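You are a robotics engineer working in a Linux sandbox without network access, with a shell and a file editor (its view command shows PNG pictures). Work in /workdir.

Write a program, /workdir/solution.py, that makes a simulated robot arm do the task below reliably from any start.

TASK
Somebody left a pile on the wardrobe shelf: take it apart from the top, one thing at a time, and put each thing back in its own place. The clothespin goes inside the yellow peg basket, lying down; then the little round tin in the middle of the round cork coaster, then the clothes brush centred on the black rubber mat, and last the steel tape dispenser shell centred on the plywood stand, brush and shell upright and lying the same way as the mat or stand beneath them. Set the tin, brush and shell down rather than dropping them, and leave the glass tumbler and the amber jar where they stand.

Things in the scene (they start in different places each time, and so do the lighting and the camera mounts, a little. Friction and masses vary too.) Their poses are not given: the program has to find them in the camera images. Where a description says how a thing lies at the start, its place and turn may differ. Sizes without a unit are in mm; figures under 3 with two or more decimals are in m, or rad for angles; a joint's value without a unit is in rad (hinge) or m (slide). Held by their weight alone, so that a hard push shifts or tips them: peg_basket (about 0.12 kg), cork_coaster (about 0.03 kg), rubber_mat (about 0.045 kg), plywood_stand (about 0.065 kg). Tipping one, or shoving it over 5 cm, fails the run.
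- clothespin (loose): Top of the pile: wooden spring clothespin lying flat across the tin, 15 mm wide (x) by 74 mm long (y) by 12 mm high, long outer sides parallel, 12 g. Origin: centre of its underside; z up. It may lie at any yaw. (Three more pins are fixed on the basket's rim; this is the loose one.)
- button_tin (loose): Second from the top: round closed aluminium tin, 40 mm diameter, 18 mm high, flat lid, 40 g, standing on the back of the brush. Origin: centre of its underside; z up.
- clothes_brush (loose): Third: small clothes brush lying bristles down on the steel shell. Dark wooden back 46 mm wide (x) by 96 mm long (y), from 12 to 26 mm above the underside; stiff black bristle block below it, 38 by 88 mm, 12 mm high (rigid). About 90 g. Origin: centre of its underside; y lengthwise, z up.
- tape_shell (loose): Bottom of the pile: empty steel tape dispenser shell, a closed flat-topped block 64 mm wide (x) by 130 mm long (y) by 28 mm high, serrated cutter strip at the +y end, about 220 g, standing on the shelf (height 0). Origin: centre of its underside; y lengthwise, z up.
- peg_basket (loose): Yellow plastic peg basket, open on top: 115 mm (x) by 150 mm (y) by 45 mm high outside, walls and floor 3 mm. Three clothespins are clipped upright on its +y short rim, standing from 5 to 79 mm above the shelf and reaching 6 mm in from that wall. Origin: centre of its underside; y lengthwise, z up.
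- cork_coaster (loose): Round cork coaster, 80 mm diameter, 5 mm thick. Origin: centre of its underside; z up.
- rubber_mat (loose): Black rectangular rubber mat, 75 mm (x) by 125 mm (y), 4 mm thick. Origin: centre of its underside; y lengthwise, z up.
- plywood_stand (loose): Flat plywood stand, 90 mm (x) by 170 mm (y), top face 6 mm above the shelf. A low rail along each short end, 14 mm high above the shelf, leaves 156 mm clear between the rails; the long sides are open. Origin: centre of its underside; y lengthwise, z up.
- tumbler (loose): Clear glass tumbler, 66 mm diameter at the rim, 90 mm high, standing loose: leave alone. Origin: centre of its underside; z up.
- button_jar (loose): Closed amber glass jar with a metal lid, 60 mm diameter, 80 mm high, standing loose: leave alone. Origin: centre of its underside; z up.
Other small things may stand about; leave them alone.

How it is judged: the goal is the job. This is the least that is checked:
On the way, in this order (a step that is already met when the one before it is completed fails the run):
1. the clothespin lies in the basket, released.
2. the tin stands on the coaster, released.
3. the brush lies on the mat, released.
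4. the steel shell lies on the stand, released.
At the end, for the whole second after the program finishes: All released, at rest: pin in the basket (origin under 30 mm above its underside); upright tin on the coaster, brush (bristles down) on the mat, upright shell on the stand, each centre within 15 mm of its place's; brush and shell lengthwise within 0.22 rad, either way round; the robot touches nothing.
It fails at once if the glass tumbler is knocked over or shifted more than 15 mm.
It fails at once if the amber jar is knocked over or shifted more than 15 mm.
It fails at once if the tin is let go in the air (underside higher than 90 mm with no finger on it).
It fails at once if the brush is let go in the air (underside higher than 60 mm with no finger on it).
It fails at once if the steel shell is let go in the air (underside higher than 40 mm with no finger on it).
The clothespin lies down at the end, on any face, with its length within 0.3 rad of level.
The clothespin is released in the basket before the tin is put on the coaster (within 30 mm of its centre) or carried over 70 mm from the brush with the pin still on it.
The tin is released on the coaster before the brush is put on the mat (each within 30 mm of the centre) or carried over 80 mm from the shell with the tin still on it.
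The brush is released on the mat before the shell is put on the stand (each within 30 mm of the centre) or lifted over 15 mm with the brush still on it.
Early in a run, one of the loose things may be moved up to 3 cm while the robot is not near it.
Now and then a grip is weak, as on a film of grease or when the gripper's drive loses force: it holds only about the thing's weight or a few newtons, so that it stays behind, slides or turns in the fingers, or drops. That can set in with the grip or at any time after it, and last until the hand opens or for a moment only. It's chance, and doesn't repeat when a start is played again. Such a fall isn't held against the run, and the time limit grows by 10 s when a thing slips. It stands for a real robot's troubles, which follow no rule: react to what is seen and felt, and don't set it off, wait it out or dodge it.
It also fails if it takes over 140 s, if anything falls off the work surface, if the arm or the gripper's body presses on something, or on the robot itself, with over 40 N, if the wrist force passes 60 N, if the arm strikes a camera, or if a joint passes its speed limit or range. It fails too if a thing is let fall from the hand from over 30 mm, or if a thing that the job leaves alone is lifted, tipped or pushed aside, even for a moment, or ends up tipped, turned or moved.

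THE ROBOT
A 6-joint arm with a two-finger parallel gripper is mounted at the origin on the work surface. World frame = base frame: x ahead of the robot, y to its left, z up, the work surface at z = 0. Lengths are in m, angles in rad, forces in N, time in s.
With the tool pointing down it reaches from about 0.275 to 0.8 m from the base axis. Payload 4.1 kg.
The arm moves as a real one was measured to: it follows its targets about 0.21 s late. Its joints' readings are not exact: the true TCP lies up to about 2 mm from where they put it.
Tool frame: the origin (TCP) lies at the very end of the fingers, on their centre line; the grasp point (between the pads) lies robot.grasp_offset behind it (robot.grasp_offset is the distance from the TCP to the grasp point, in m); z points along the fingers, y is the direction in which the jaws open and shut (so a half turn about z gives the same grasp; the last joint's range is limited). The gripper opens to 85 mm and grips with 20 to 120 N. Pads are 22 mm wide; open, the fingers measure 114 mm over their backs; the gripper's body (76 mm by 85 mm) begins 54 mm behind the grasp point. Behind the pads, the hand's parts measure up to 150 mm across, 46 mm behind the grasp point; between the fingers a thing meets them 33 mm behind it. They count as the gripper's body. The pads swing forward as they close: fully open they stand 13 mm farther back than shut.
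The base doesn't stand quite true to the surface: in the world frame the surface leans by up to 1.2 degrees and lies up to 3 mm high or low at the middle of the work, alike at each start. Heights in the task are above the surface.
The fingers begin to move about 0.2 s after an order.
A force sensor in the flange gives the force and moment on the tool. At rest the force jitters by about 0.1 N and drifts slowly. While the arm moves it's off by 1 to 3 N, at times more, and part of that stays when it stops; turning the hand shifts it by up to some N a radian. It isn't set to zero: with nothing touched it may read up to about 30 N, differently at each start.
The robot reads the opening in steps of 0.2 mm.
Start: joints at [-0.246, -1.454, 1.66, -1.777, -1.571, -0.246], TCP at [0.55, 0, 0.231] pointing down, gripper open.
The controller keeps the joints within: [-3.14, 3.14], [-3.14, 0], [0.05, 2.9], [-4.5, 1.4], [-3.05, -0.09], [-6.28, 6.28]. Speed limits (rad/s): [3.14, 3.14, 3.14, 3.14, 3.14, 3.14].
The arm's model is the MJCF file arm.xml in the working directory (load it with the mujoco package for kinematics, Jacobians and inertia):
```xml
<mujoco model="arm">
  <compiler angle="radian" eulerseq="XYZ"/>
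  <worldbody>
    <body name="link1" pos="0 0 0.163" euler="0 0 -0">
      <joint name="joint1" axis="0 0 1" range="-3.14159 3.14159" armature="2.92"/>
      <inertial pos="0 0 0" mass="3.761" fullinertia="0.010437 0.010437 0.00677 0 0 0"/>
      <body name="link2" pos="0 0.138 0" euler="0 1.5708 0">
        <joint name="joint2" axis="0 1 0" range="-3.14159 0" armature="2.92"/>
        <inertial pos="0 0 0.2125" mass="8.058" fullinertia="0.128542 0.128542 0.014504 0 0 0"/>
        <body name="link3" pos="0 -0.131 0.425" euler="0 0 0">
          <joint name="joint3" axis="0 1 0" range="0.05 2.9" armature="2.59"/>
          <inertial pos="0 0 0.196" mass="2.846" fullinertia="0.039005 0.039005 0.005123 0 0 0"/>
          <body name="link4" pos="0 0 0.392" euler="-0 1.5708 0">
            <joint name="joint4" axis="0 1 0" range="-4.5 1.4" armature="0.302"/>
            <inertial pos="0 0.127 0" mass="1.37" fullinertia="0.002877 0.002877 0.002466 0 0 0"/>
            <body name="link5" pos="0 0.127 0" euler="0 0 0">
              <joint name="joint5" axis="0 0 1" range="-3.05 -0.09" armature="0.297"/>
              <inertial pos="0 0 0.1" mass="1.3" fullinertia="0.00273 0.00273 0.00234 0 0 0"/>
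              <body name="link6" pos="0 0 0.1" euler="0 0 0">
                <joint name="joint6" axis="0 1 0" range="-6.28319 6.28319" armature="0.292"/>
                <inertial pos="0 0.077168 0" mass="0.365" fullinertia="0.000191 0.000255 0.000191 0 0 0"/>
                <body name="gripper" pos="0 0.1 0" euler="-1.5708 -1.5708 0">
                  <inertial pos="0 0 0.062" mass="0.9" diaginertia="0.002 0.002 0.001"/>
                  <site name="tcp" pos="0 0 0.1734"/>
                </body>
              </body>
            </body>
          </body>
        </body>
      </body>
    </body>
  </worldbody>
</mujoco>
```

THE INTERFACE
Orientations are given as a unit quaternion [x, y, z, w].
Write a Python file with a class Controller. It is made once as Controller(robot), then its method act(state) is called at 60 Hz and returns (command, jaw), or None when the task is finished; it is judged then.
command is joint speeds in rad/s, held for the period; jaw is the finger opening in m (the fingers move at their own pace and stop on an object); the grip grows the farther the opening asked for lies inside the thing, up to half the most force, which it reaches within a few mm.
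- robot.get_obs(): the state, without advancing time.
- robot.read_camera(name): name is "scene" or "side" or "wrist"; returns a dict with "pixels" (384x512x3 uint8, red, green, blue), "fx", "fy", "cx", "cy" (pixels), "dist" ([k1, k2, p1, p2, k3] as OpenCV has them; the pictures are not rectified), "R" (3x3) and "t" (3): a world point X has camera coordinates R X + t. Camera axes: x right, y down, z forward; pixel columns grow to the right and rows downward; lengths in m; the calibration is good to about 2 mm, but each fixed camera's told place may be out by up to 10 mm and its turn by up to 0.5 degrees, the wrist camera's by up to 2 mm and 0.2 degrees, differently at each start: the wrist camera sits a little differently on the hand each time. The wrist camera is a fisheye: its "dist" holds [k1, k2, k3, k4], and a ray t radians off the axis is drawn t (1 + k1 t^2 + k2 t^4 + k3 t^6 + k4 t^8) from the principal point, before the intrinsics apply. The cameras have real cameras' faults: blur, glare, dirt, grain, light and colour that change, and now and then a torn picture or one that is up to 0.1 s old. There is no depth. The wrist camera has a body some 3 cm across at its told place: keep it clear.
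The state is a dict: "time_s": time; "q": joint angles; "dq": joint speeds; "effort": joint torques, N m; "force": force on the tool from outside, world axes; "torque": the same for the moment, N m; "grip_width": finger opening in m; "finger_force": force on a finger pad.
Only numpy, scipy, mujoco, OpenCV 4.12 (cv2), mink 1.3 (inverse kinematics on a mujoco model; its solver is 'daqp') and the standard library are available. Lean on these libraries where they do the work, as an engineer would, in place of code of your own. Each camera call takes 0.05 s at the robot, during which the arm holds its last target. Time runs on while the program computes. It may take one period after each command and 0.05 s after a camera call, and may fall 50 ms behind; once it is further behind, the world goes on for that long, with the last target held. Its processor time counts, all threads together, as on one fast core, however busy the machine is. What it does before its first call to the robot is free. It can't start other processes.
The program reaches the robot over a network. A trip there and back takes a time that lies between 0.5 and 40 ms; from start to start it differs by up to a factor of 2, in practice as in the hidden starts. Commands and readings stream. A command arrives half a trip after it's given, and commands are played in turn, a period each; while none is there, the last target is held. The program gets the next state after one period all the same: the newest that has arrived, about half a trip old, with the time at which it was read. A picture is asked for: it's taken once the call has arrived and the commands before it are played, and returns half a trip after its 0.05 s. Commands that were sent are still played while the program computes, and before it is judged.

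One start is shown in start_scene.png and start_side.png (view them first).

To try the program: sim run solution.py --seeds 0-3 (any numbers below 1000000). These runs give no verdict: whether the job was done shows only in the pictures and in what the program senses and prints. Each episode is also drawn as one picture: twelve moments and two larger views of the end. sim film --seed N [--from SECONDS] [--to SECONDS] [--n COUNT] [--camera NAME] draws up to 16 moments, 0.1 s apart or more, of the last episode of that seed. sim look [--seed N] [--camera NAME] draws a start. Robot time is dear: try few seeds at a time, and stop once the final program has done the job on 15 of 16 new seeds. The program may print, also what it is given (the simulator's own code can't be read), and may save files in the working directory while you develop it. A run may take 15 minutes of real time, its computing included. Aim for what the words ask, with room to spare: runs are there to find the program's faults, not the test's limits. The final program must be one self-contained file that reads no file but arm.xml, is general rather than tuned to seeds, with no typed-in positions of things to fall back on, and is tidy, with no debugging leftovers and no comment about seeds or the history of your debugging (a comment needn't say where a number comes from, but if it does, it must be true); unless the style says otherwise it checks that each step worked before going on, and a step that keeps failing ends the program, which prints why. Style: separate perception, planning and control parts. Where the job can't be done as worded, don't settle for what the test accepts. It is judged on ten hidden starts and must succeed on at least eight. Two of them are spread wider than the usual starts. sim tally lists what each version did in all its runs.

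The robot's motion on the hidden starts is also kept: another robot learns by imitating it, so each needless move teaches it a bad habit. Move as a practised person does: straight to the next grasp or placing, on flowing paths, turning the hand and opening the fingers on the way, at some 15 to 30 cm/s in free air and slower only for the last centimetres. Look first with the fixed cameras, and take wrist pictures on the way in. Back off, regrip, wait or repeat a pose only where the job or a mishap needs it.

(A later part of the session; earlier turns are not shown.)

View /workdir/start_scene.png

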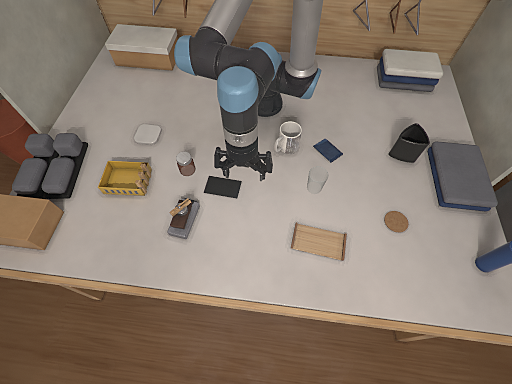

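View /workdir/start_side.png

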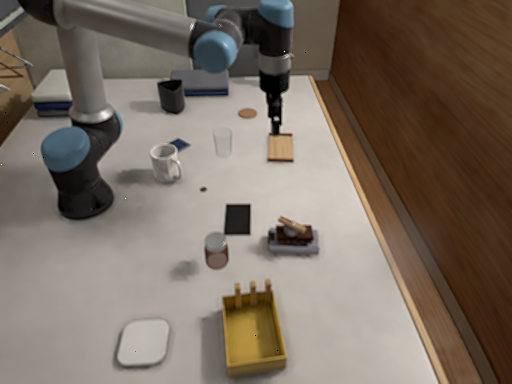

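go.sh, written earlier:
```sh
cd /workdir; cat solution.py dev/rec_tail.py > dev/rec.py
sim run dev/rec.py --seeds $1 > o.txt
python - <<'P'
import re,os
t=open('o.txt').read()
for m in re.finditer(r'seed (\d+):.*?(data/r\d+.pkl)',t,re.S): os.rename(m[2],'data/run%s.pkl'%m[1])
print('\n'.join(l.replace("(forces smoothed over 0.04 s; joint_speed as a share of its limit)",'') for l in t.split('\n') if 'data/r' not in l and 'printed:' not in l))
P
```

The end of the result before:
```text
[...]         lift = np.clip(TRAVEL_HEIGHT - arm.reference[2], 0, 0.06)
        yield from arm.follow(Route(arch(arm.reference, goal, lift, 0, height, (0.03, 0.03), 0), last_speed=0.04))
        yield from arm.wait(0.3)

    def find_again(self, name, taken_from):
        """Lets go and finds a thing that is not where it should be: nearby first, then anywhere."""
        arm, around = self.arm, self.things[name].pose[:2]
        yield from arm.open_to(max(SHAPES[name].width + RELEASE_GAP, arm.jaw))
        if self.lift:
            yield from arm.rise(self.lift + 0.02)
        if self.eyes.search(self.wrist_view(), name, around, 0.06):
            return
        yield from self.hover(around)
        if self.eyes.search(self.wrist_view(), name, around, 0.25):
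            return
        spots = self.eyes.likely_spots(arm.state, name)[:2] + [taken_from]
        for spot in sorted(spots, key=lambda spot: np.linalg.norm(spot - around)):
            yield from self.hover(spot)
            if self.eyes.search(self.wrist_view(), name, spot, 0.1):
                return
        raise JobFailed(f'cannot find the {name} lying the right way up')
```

View /workdir/pics/m0.png

```bash
cd /workdir && cat dev/an.py; cat dev/go.sh; cat dev/t13.py; cat dev/t10.py; ls data | tr '\n' ' '; sed -n 955,1015p solution.py
```

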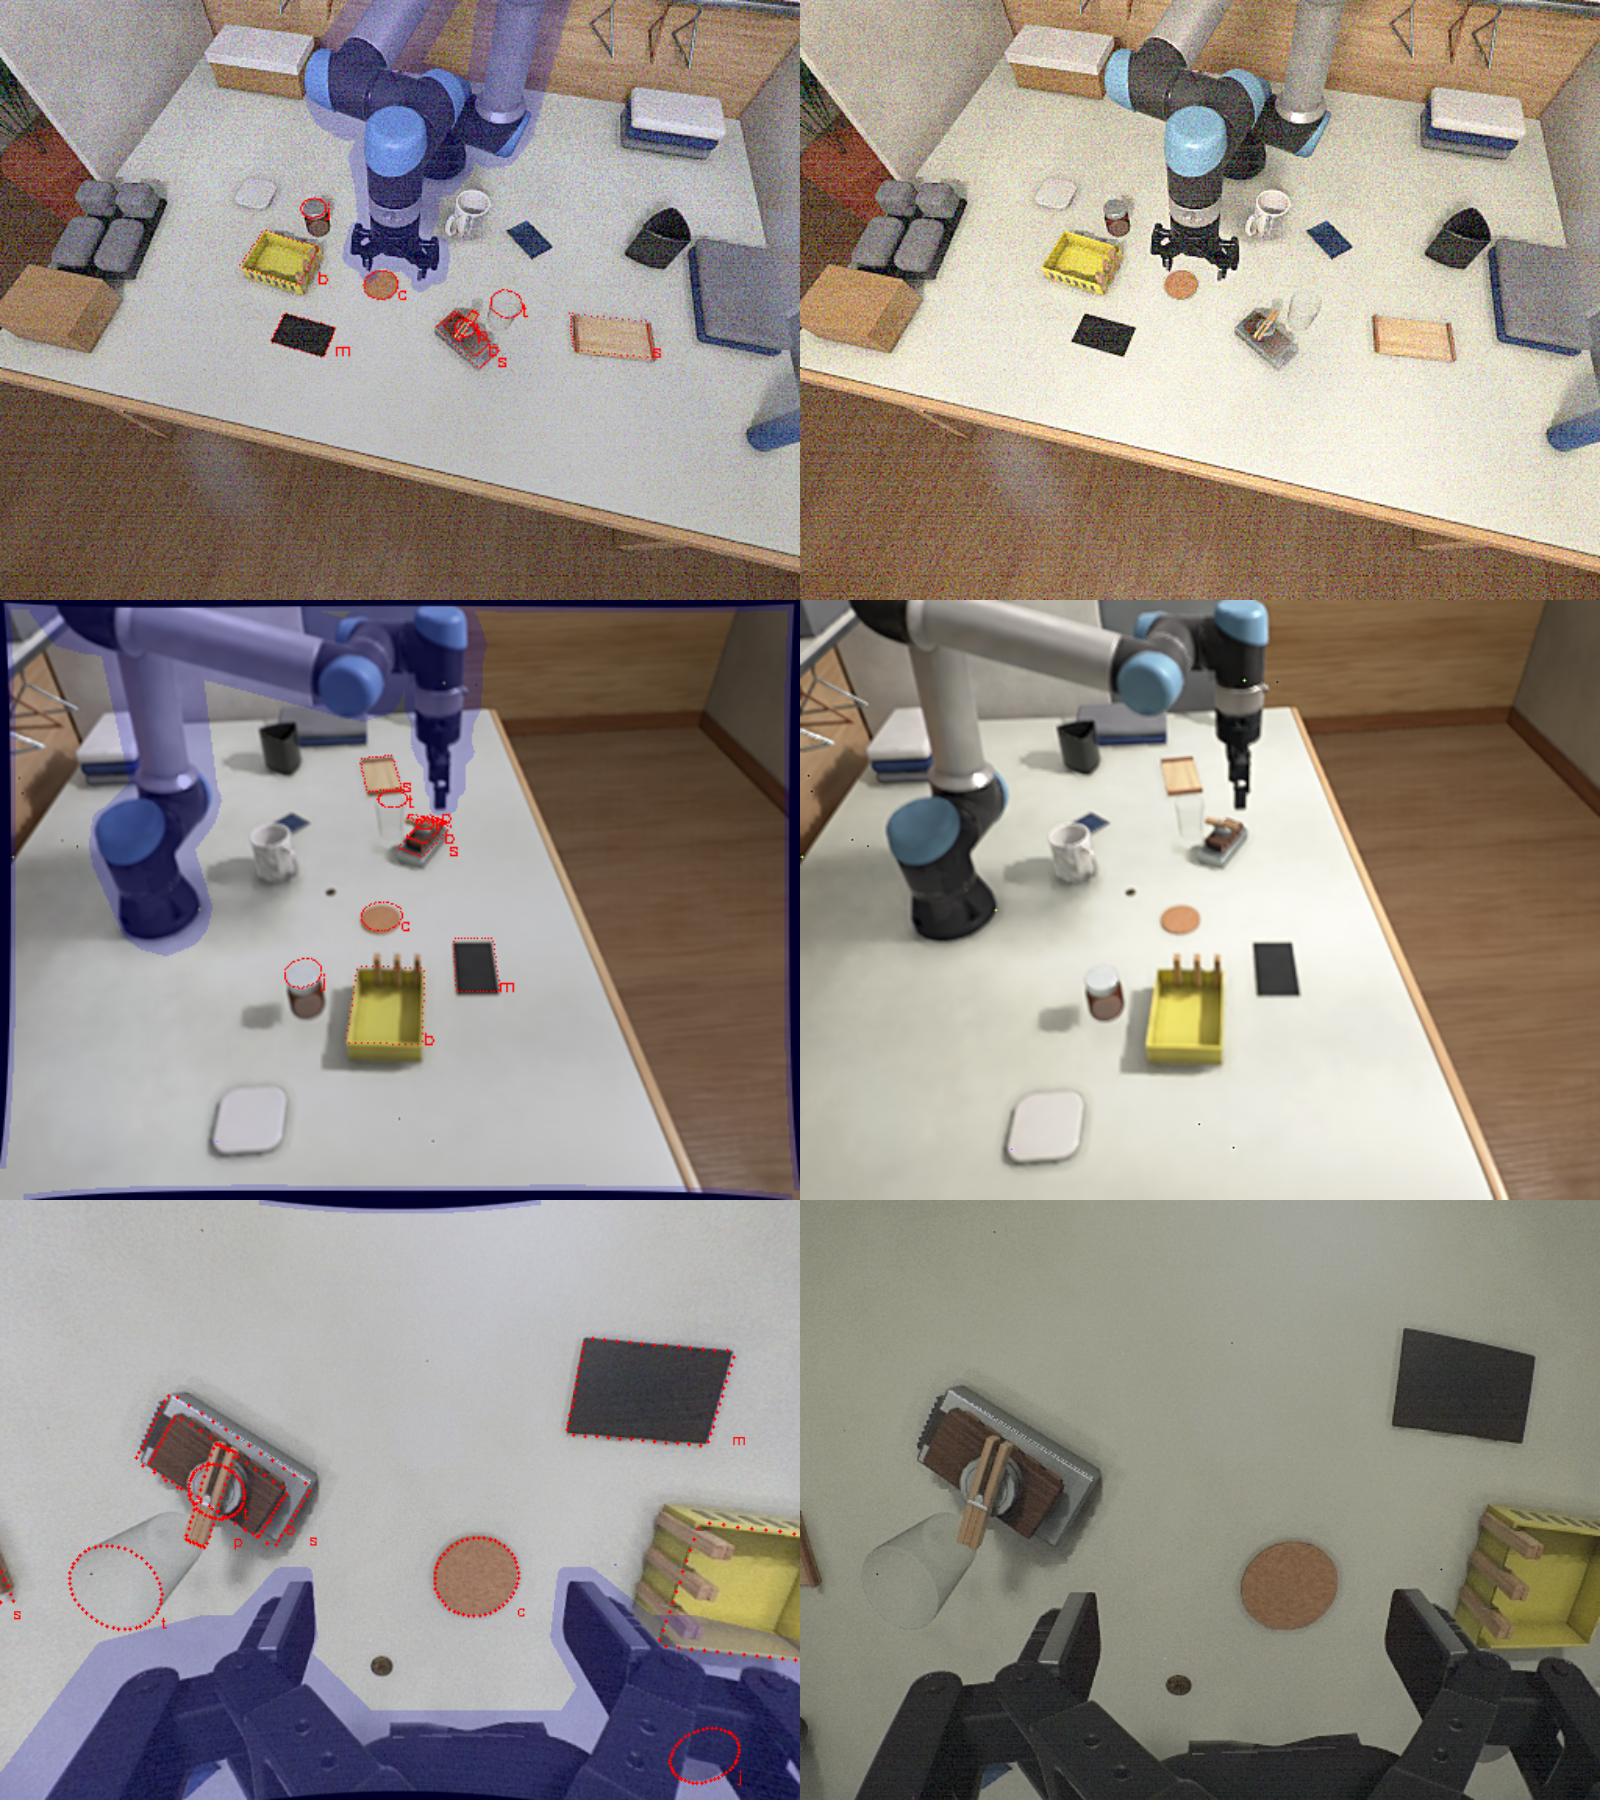

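```text
exec(open('dev/off.py').read())
sys.path.insert(0,'dev'); from plot import plot
def load(s):
    f=open('data/run%s.pkl'%s,'rb');A=[[],[],[]]
    while True:
        try: c=pickle.load(f)
        except Exception: return A
        for a,b in zip(A,c): a+=b
K=Kinematics()
if __name__=='__main__':
  L,SH,F=load(sys.argv[1]); t0,t1=(map(float,sys.argv[2:4]) if len(sys.argv)>3 else (0,999))
  L=[l for l in L if t0<=l['time_s']<=t1]
  g=lambda k:np.array([l[k] for l in L]);t=g('time_s');P=np.array([K.hand(q)[:3,3] for q in g('q')])
  v=np.linalg.norm(P[4:]-P[:-4],axis=1)/np.maximum(t[4:]-t[:-4],1e-3);v=np.r_[0,0,v,0,0]
  plot(t,[('z',np.c_[g('ref')[:,2],P[:,2]]),('v',np.c_[v,np.abs(g('dq')[:,5])/10]),('F',np.clip(g('force')-g('force')[0],-8,25)),('w',np.c_[g('jaw'),g('grip_width'),g('finger_force')/1000]),('cpu',g('cpu').clip(0,.15))],'pics/p.png',H=190)
  ims=[]
  for i,(n,st,sh,k) in enumerate(SH):
    if not t0<=st['time_s']<=t1 or k==0: continue
    if n=='wrist':
        v=View(sh,True,[]);im=show(v)
    for f in F:
        if f['shot']!=i: continue
        if 'grip' in f:
            q,o=f['grip'][:2];print('%5.1f %-7s GRIP q%.2f'%(st['time_s'],f['name'],q),np.round(o*1e3,1),f['was'][1],f['reach'])
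            draw(im,v,SHAPES[f['name']],transform(f['hand'],f['was'][0]),f['hand'][:3,:3],(0,200,0))
        else:
            if n=='wrist' or f['name'] not in BYSTANDERS: print('%5.1f %-7s %s q%.2f s%.2f f%.2f'%(st['time_s'],f['name'],n[:2],f['q'],f['seen'],f['fixed']),(f['pose'][:2]*1e3).round(1),'%.3f'%f['pose'][2],'d',((f['pose']-f['guess'])*[1e3,1e3,57]).round(1),'b%.3f'%f['base'])
            if n=='wrist': draw(im,v,SHAPES[f['name']],np.r_[f['pose'][:2],f['base']],turn(f['pose'][2]),(0,0,255))
    if n=='wrist':
        cv2.putText(im,'%.1f'%st['time_s'],(10,40),0,1,(255,0,0),2);ims.append(cv2.resize(im,None,fx=.6,fy=.6,interpolation=cv2.INTER_AREA))
  if ims: sheet(ims,5 if len(ims)>12 else 4,'pics/m0.png')
cd /workdir; cat solution.py dev/rec_tail.py $2 > dev/rec.py
sim run dev/rec.py --seeds $1 > o.txt
python - <<'P'
import re,os
t=open('o.txt').read()
for m in re.finditer(r'seed (\d+):.*?(data/r\d+.pkl)',t,re.S): os.rename(m[2],'data/run%s.pkl'%m[1])
print('\n'.join(l.replace("(forces smoothed over 0.04 s; joint_speed as a share of its limit)",'') for l in t.split('\n') if 'data/r' not in l and 'printed:' not in l and 'drawn' not in l))
P
exec(open('dev/t7.py').read().split('if __name__==')[0])
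from multiprocessing import Pool
def one(s):
    st,d=start(s);e=Eyes(R(d),K);e.survey(st);T=e.things;out=[];ref=np.array([.55,0,.231,0]);clear=0
    for n in PILE:
        th=T[n];names=[k for k in T if k!=n];O=[T[k] for k in names]
        g,op,hem=plan_grasp(n,th,ref[3],O);B=body_points(op)
        if hem or np.linalg.norm(g[:2]-th.pose[:2])>.001: print(s,n,hem,np.linalg.norm(g[:2]-th.pose[:2]).round(3))
        entry=th.base+th.shape.top+.022
        P=plan_path(ref,g,max(clear-ref[2],0),entry-g[2],max(TRAVEL_HEIGHT,entry+.03),B,list(T.values()))
        def note(tag,P,B):
            c=clearances(P[::2],B,O).min(0)
            for k,x in zip(names,c):
                if k in BYSTANDERS or k=='basket' or (k in PILE and tag=='carry' and False): out.append((round(x*1e3),s,n,tag,k))
        note('pick',P[len(P)//2:],B)
        grip=Grip(n,np.array([0,0,th.base-g[2]]),1);pl=T[PLACES[n]]
        p=plan_placing(grip,pl,g[3],O);B=body_points(th.shape.width,grip)
        P=plan_path(g,p,.012,.045 if n=='pin' else .022,TRAVEL_HEIGHT-grip.origin[2],B,O,[T[b] for b in BYSTANDERS])
        note('carry',P[:-14 if n=='pin' else None],B);note('release',np.array([p]),body_points(th.shape.width+RELEASE_GAP))
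        th.pose=np.r_[pl.pose[:2],p[3]];th.base=pl.shape.seat;ref=p;clear=max(th.base+th.shape.top,pl.shape.top)+.004
    return out
with Pool(4) as p: r=sorted(sum(p.map(one,list(range(100,148))+list(range(24))+list(range(30,37))),[]))
for x in [x for x in r if x[2:]!=('pin','release','basket')][:10]:print(x)
exec(open('dev/t7.py').read().split('if __name__==')[0])
import glob,re
from multiprocessing import Pool
def one(s):
    L,SH,F0=load(s);rows=[];rng=np.random.default_rng(s)
    F=[f for f in F0 if 'pose' in f and SH[f['shot']][0]=='wrist' and f['reach'] in(.045,.025,.004,.02)]
    r=R({'wrist':SH[2][2]});e=Eyes(r,K);e.look('wrist',SH[2][1])
    for i,f in enumerate(F):
        if f['reach'] not in(.045,.025): continue
        ref=[g for g in F[i:i+4] if g['name']==f['name'] and g['reach'] in(.004,.02) and g['q']>.4]
        if f['name']=='basket': ref=[g for g in F[i:i+3] if g['name']=='basket'][-1:]
        if not ref: continue
        n,st,sh,k=SH[f['shot']];r.d={'wrist':sh};v,h=e.look('wrist',st)
        G=[g for g in F0 if g['shot']==f['shot'] and 'grip' in g]
        if G: v.hide([transform(h,SHAPES[G[0]['name']].hull()+G[0]['was'][0])])
        for d in (.003,.012,.032):
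            a=rng.uniform(0,7);p=ref[0]['pose']+[d*np.cos(a),d*np.sin(a),rng.normal()*.03]
            e.things.clear();e.things[f['name']]=Thing(SHAPES[f['name']],p,f['base'])
            for o in PILE: e.things.setdefault(o,Thing(SHAPES[o],np.array([9.,9,0])))
            ok=e.track(v,f['name'],.045,.4 if f['name'] in PILE else .2)
            rows.append((f['name'],f['reach'],d,ok,np.linalg.norm(e.things[f['name']].pose[:2]-ref[0]['pose'][:2])*1e3,s,round(st['time_s'],1)))
    return rows
seeds=[int(re.findall(r'\d+',fn)[0]) for fn in glob.glob('data/run*.pkl')]
with Pool(4) as p: rows=sum(p.map(one,seeds),[])
for n in PILE+tuple(PLACES.values()):
    o=n.ljust(8)
    for d in(.003,.012,.032):
        x=[r for r in rows if r[0]==n and r[2]==d];g=[r[4] for r in x if r[3]]
        o+=' | n%d miss %2d bad %2d p90 %.1f'%(len(x),len(x)-len(g),sum(e>7 for e in g),np.percentile(g,90))
    print(o)
print([(r[0],r[5],r[6],r[2],round(r[4])) for r in rows if r[3] and r[4]>7])
p1799217453439852332.pkl p1799217453997498837.pkl run1.pkl run109.pkl run117.pkl run120.pkl run128.pkl run129.pkl run131.pkl run14.pkl run143.pkl run146.pkl run16.pkl run21.pkl run3.pkl run30.pkl run31.pkl run32.pkl run33.pkl run34.pkl run35.pkl run36.pkl run4.pkl run40.pkl run41.pkl run42.pkl run43.pkl run5.pkl run50.pkl run51.pkl run52.pkl run53.pkl run6.pkl run7.pkl run7014.pkl run8.pkl s0.pkl s1.pkl s10.pkl s100.pkl s101.pkl s102.pkl s103.pkl s104.pkl s105.pkl s106.pkl s107.pkl s108.pkl s109.pkl s11.pkl s110.pkl s111.pkl s112.pkl s113.pkl s114.pkl s115.pkl s116.pkl s117.pkl s118.pkl s119.pkl s12.pkl s120.pkl s121.pkl s122.pkl s123.pkl s124.pkl s125.pkl s126.pkl s127.pkl s128.pkl s129.pkl s13.pkl s130.pkl s131.pkl s132.pkl s133.pkl s134.pkl s135.pkl s136.pkl s137.pkl s138.pkl s139.pkl s14.pkl s140.pkl s141.pkl s142.pkl s143.pkl s144.pkl s145.pkl s146.pkl s147.pkl s15.pkl s16.pkl s17.pkl s18.pkl s19.pkl s2.pkl s20.pkl s21.pkl s22.pkl s23.pkl s3.pkl s4.pkl s5.pkl s6.pkl s7.pkl s8.pkl s9.pkl         return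 self.marks[-1] - self.done

    def here(self):
        return np.array([np.interp(self.done, self.marks, column) for column in self.poses.T])

    def advance(self, speed):
        """Goes on for one period from `speed`; returns the new speed."""
        limit = np.interp(self.done, self.marks, self.limits)
        speed = np.clip(limit, speed - 2.5 * self.ACCELERATION * DT, speed + self.ACCELERATION * DT)
        self.done = min(self.done + speed * DT, self.marks[-1])
        return speed

    def redirect(self, goal):
        """Bends the rest of the path to a new goal, before its vertical end if there is time."""
        ahead = self.marks > self.done
        if ahead.any():
            span = max(self.left - self.drop, min(self.left, 0.015))
            bent = self.poses + ease(self.marks, self.done, self.done + span)[:, None] * (goal - self.goal)
            self.lay_out(np.vstack([self.here(), bent[ahead]]))


# ----------------------------------------------------------------------- control

def never():
    return False


class Arm:
    """Turns a reference hand pose into joint speeds, and watches the forces.

    The generator methods yield one joint-speed command per period.
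    """

    def __init__(self, kinematics):
        self.kinematics = kinematics
        self.configuration = mink.Configuration(kinematics.model)
        self.task = mink.FrameTask('tcp', 'site', position_cost=1.0, orientation_cost=0.3)
        self.limits = [mink.ConfigurationLimit(kinematics.model),
                       mink.VelocityLimit(kinematics.model, {f'joint{i}': 2.6 for i in range(1, 7)})]
        self.forces = deque(maxlen=24)
        self.state = self.reference = None
        self.lean = None  # the hand's initial tilt against the shelf, which fades out
        self.speed = 0.0
        self.jaw = FULL_OPENING

    def sense(self, state):
        self.state = state
        self.forces.append(state['force'][2])
        if self.reference is None:
            self.configuration.update(state['q'])
            hand = self.kinematics.hand(state['q'])
            self.reference = np.r_[hand[:3, 3], np.arctan2(hand[1, 0], hand[0, 0])]
            self.lean = Rotation.from_matrix(hand[:3, :3] @ turn(-self.reference[3])).as_rotvec()

    @property
    def position(self):
        return self.kinematics.hand(self.state['q'])[:3, 3]

    @property
    def holding(self):
        return self.state['finger_force'] > 0.05
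```

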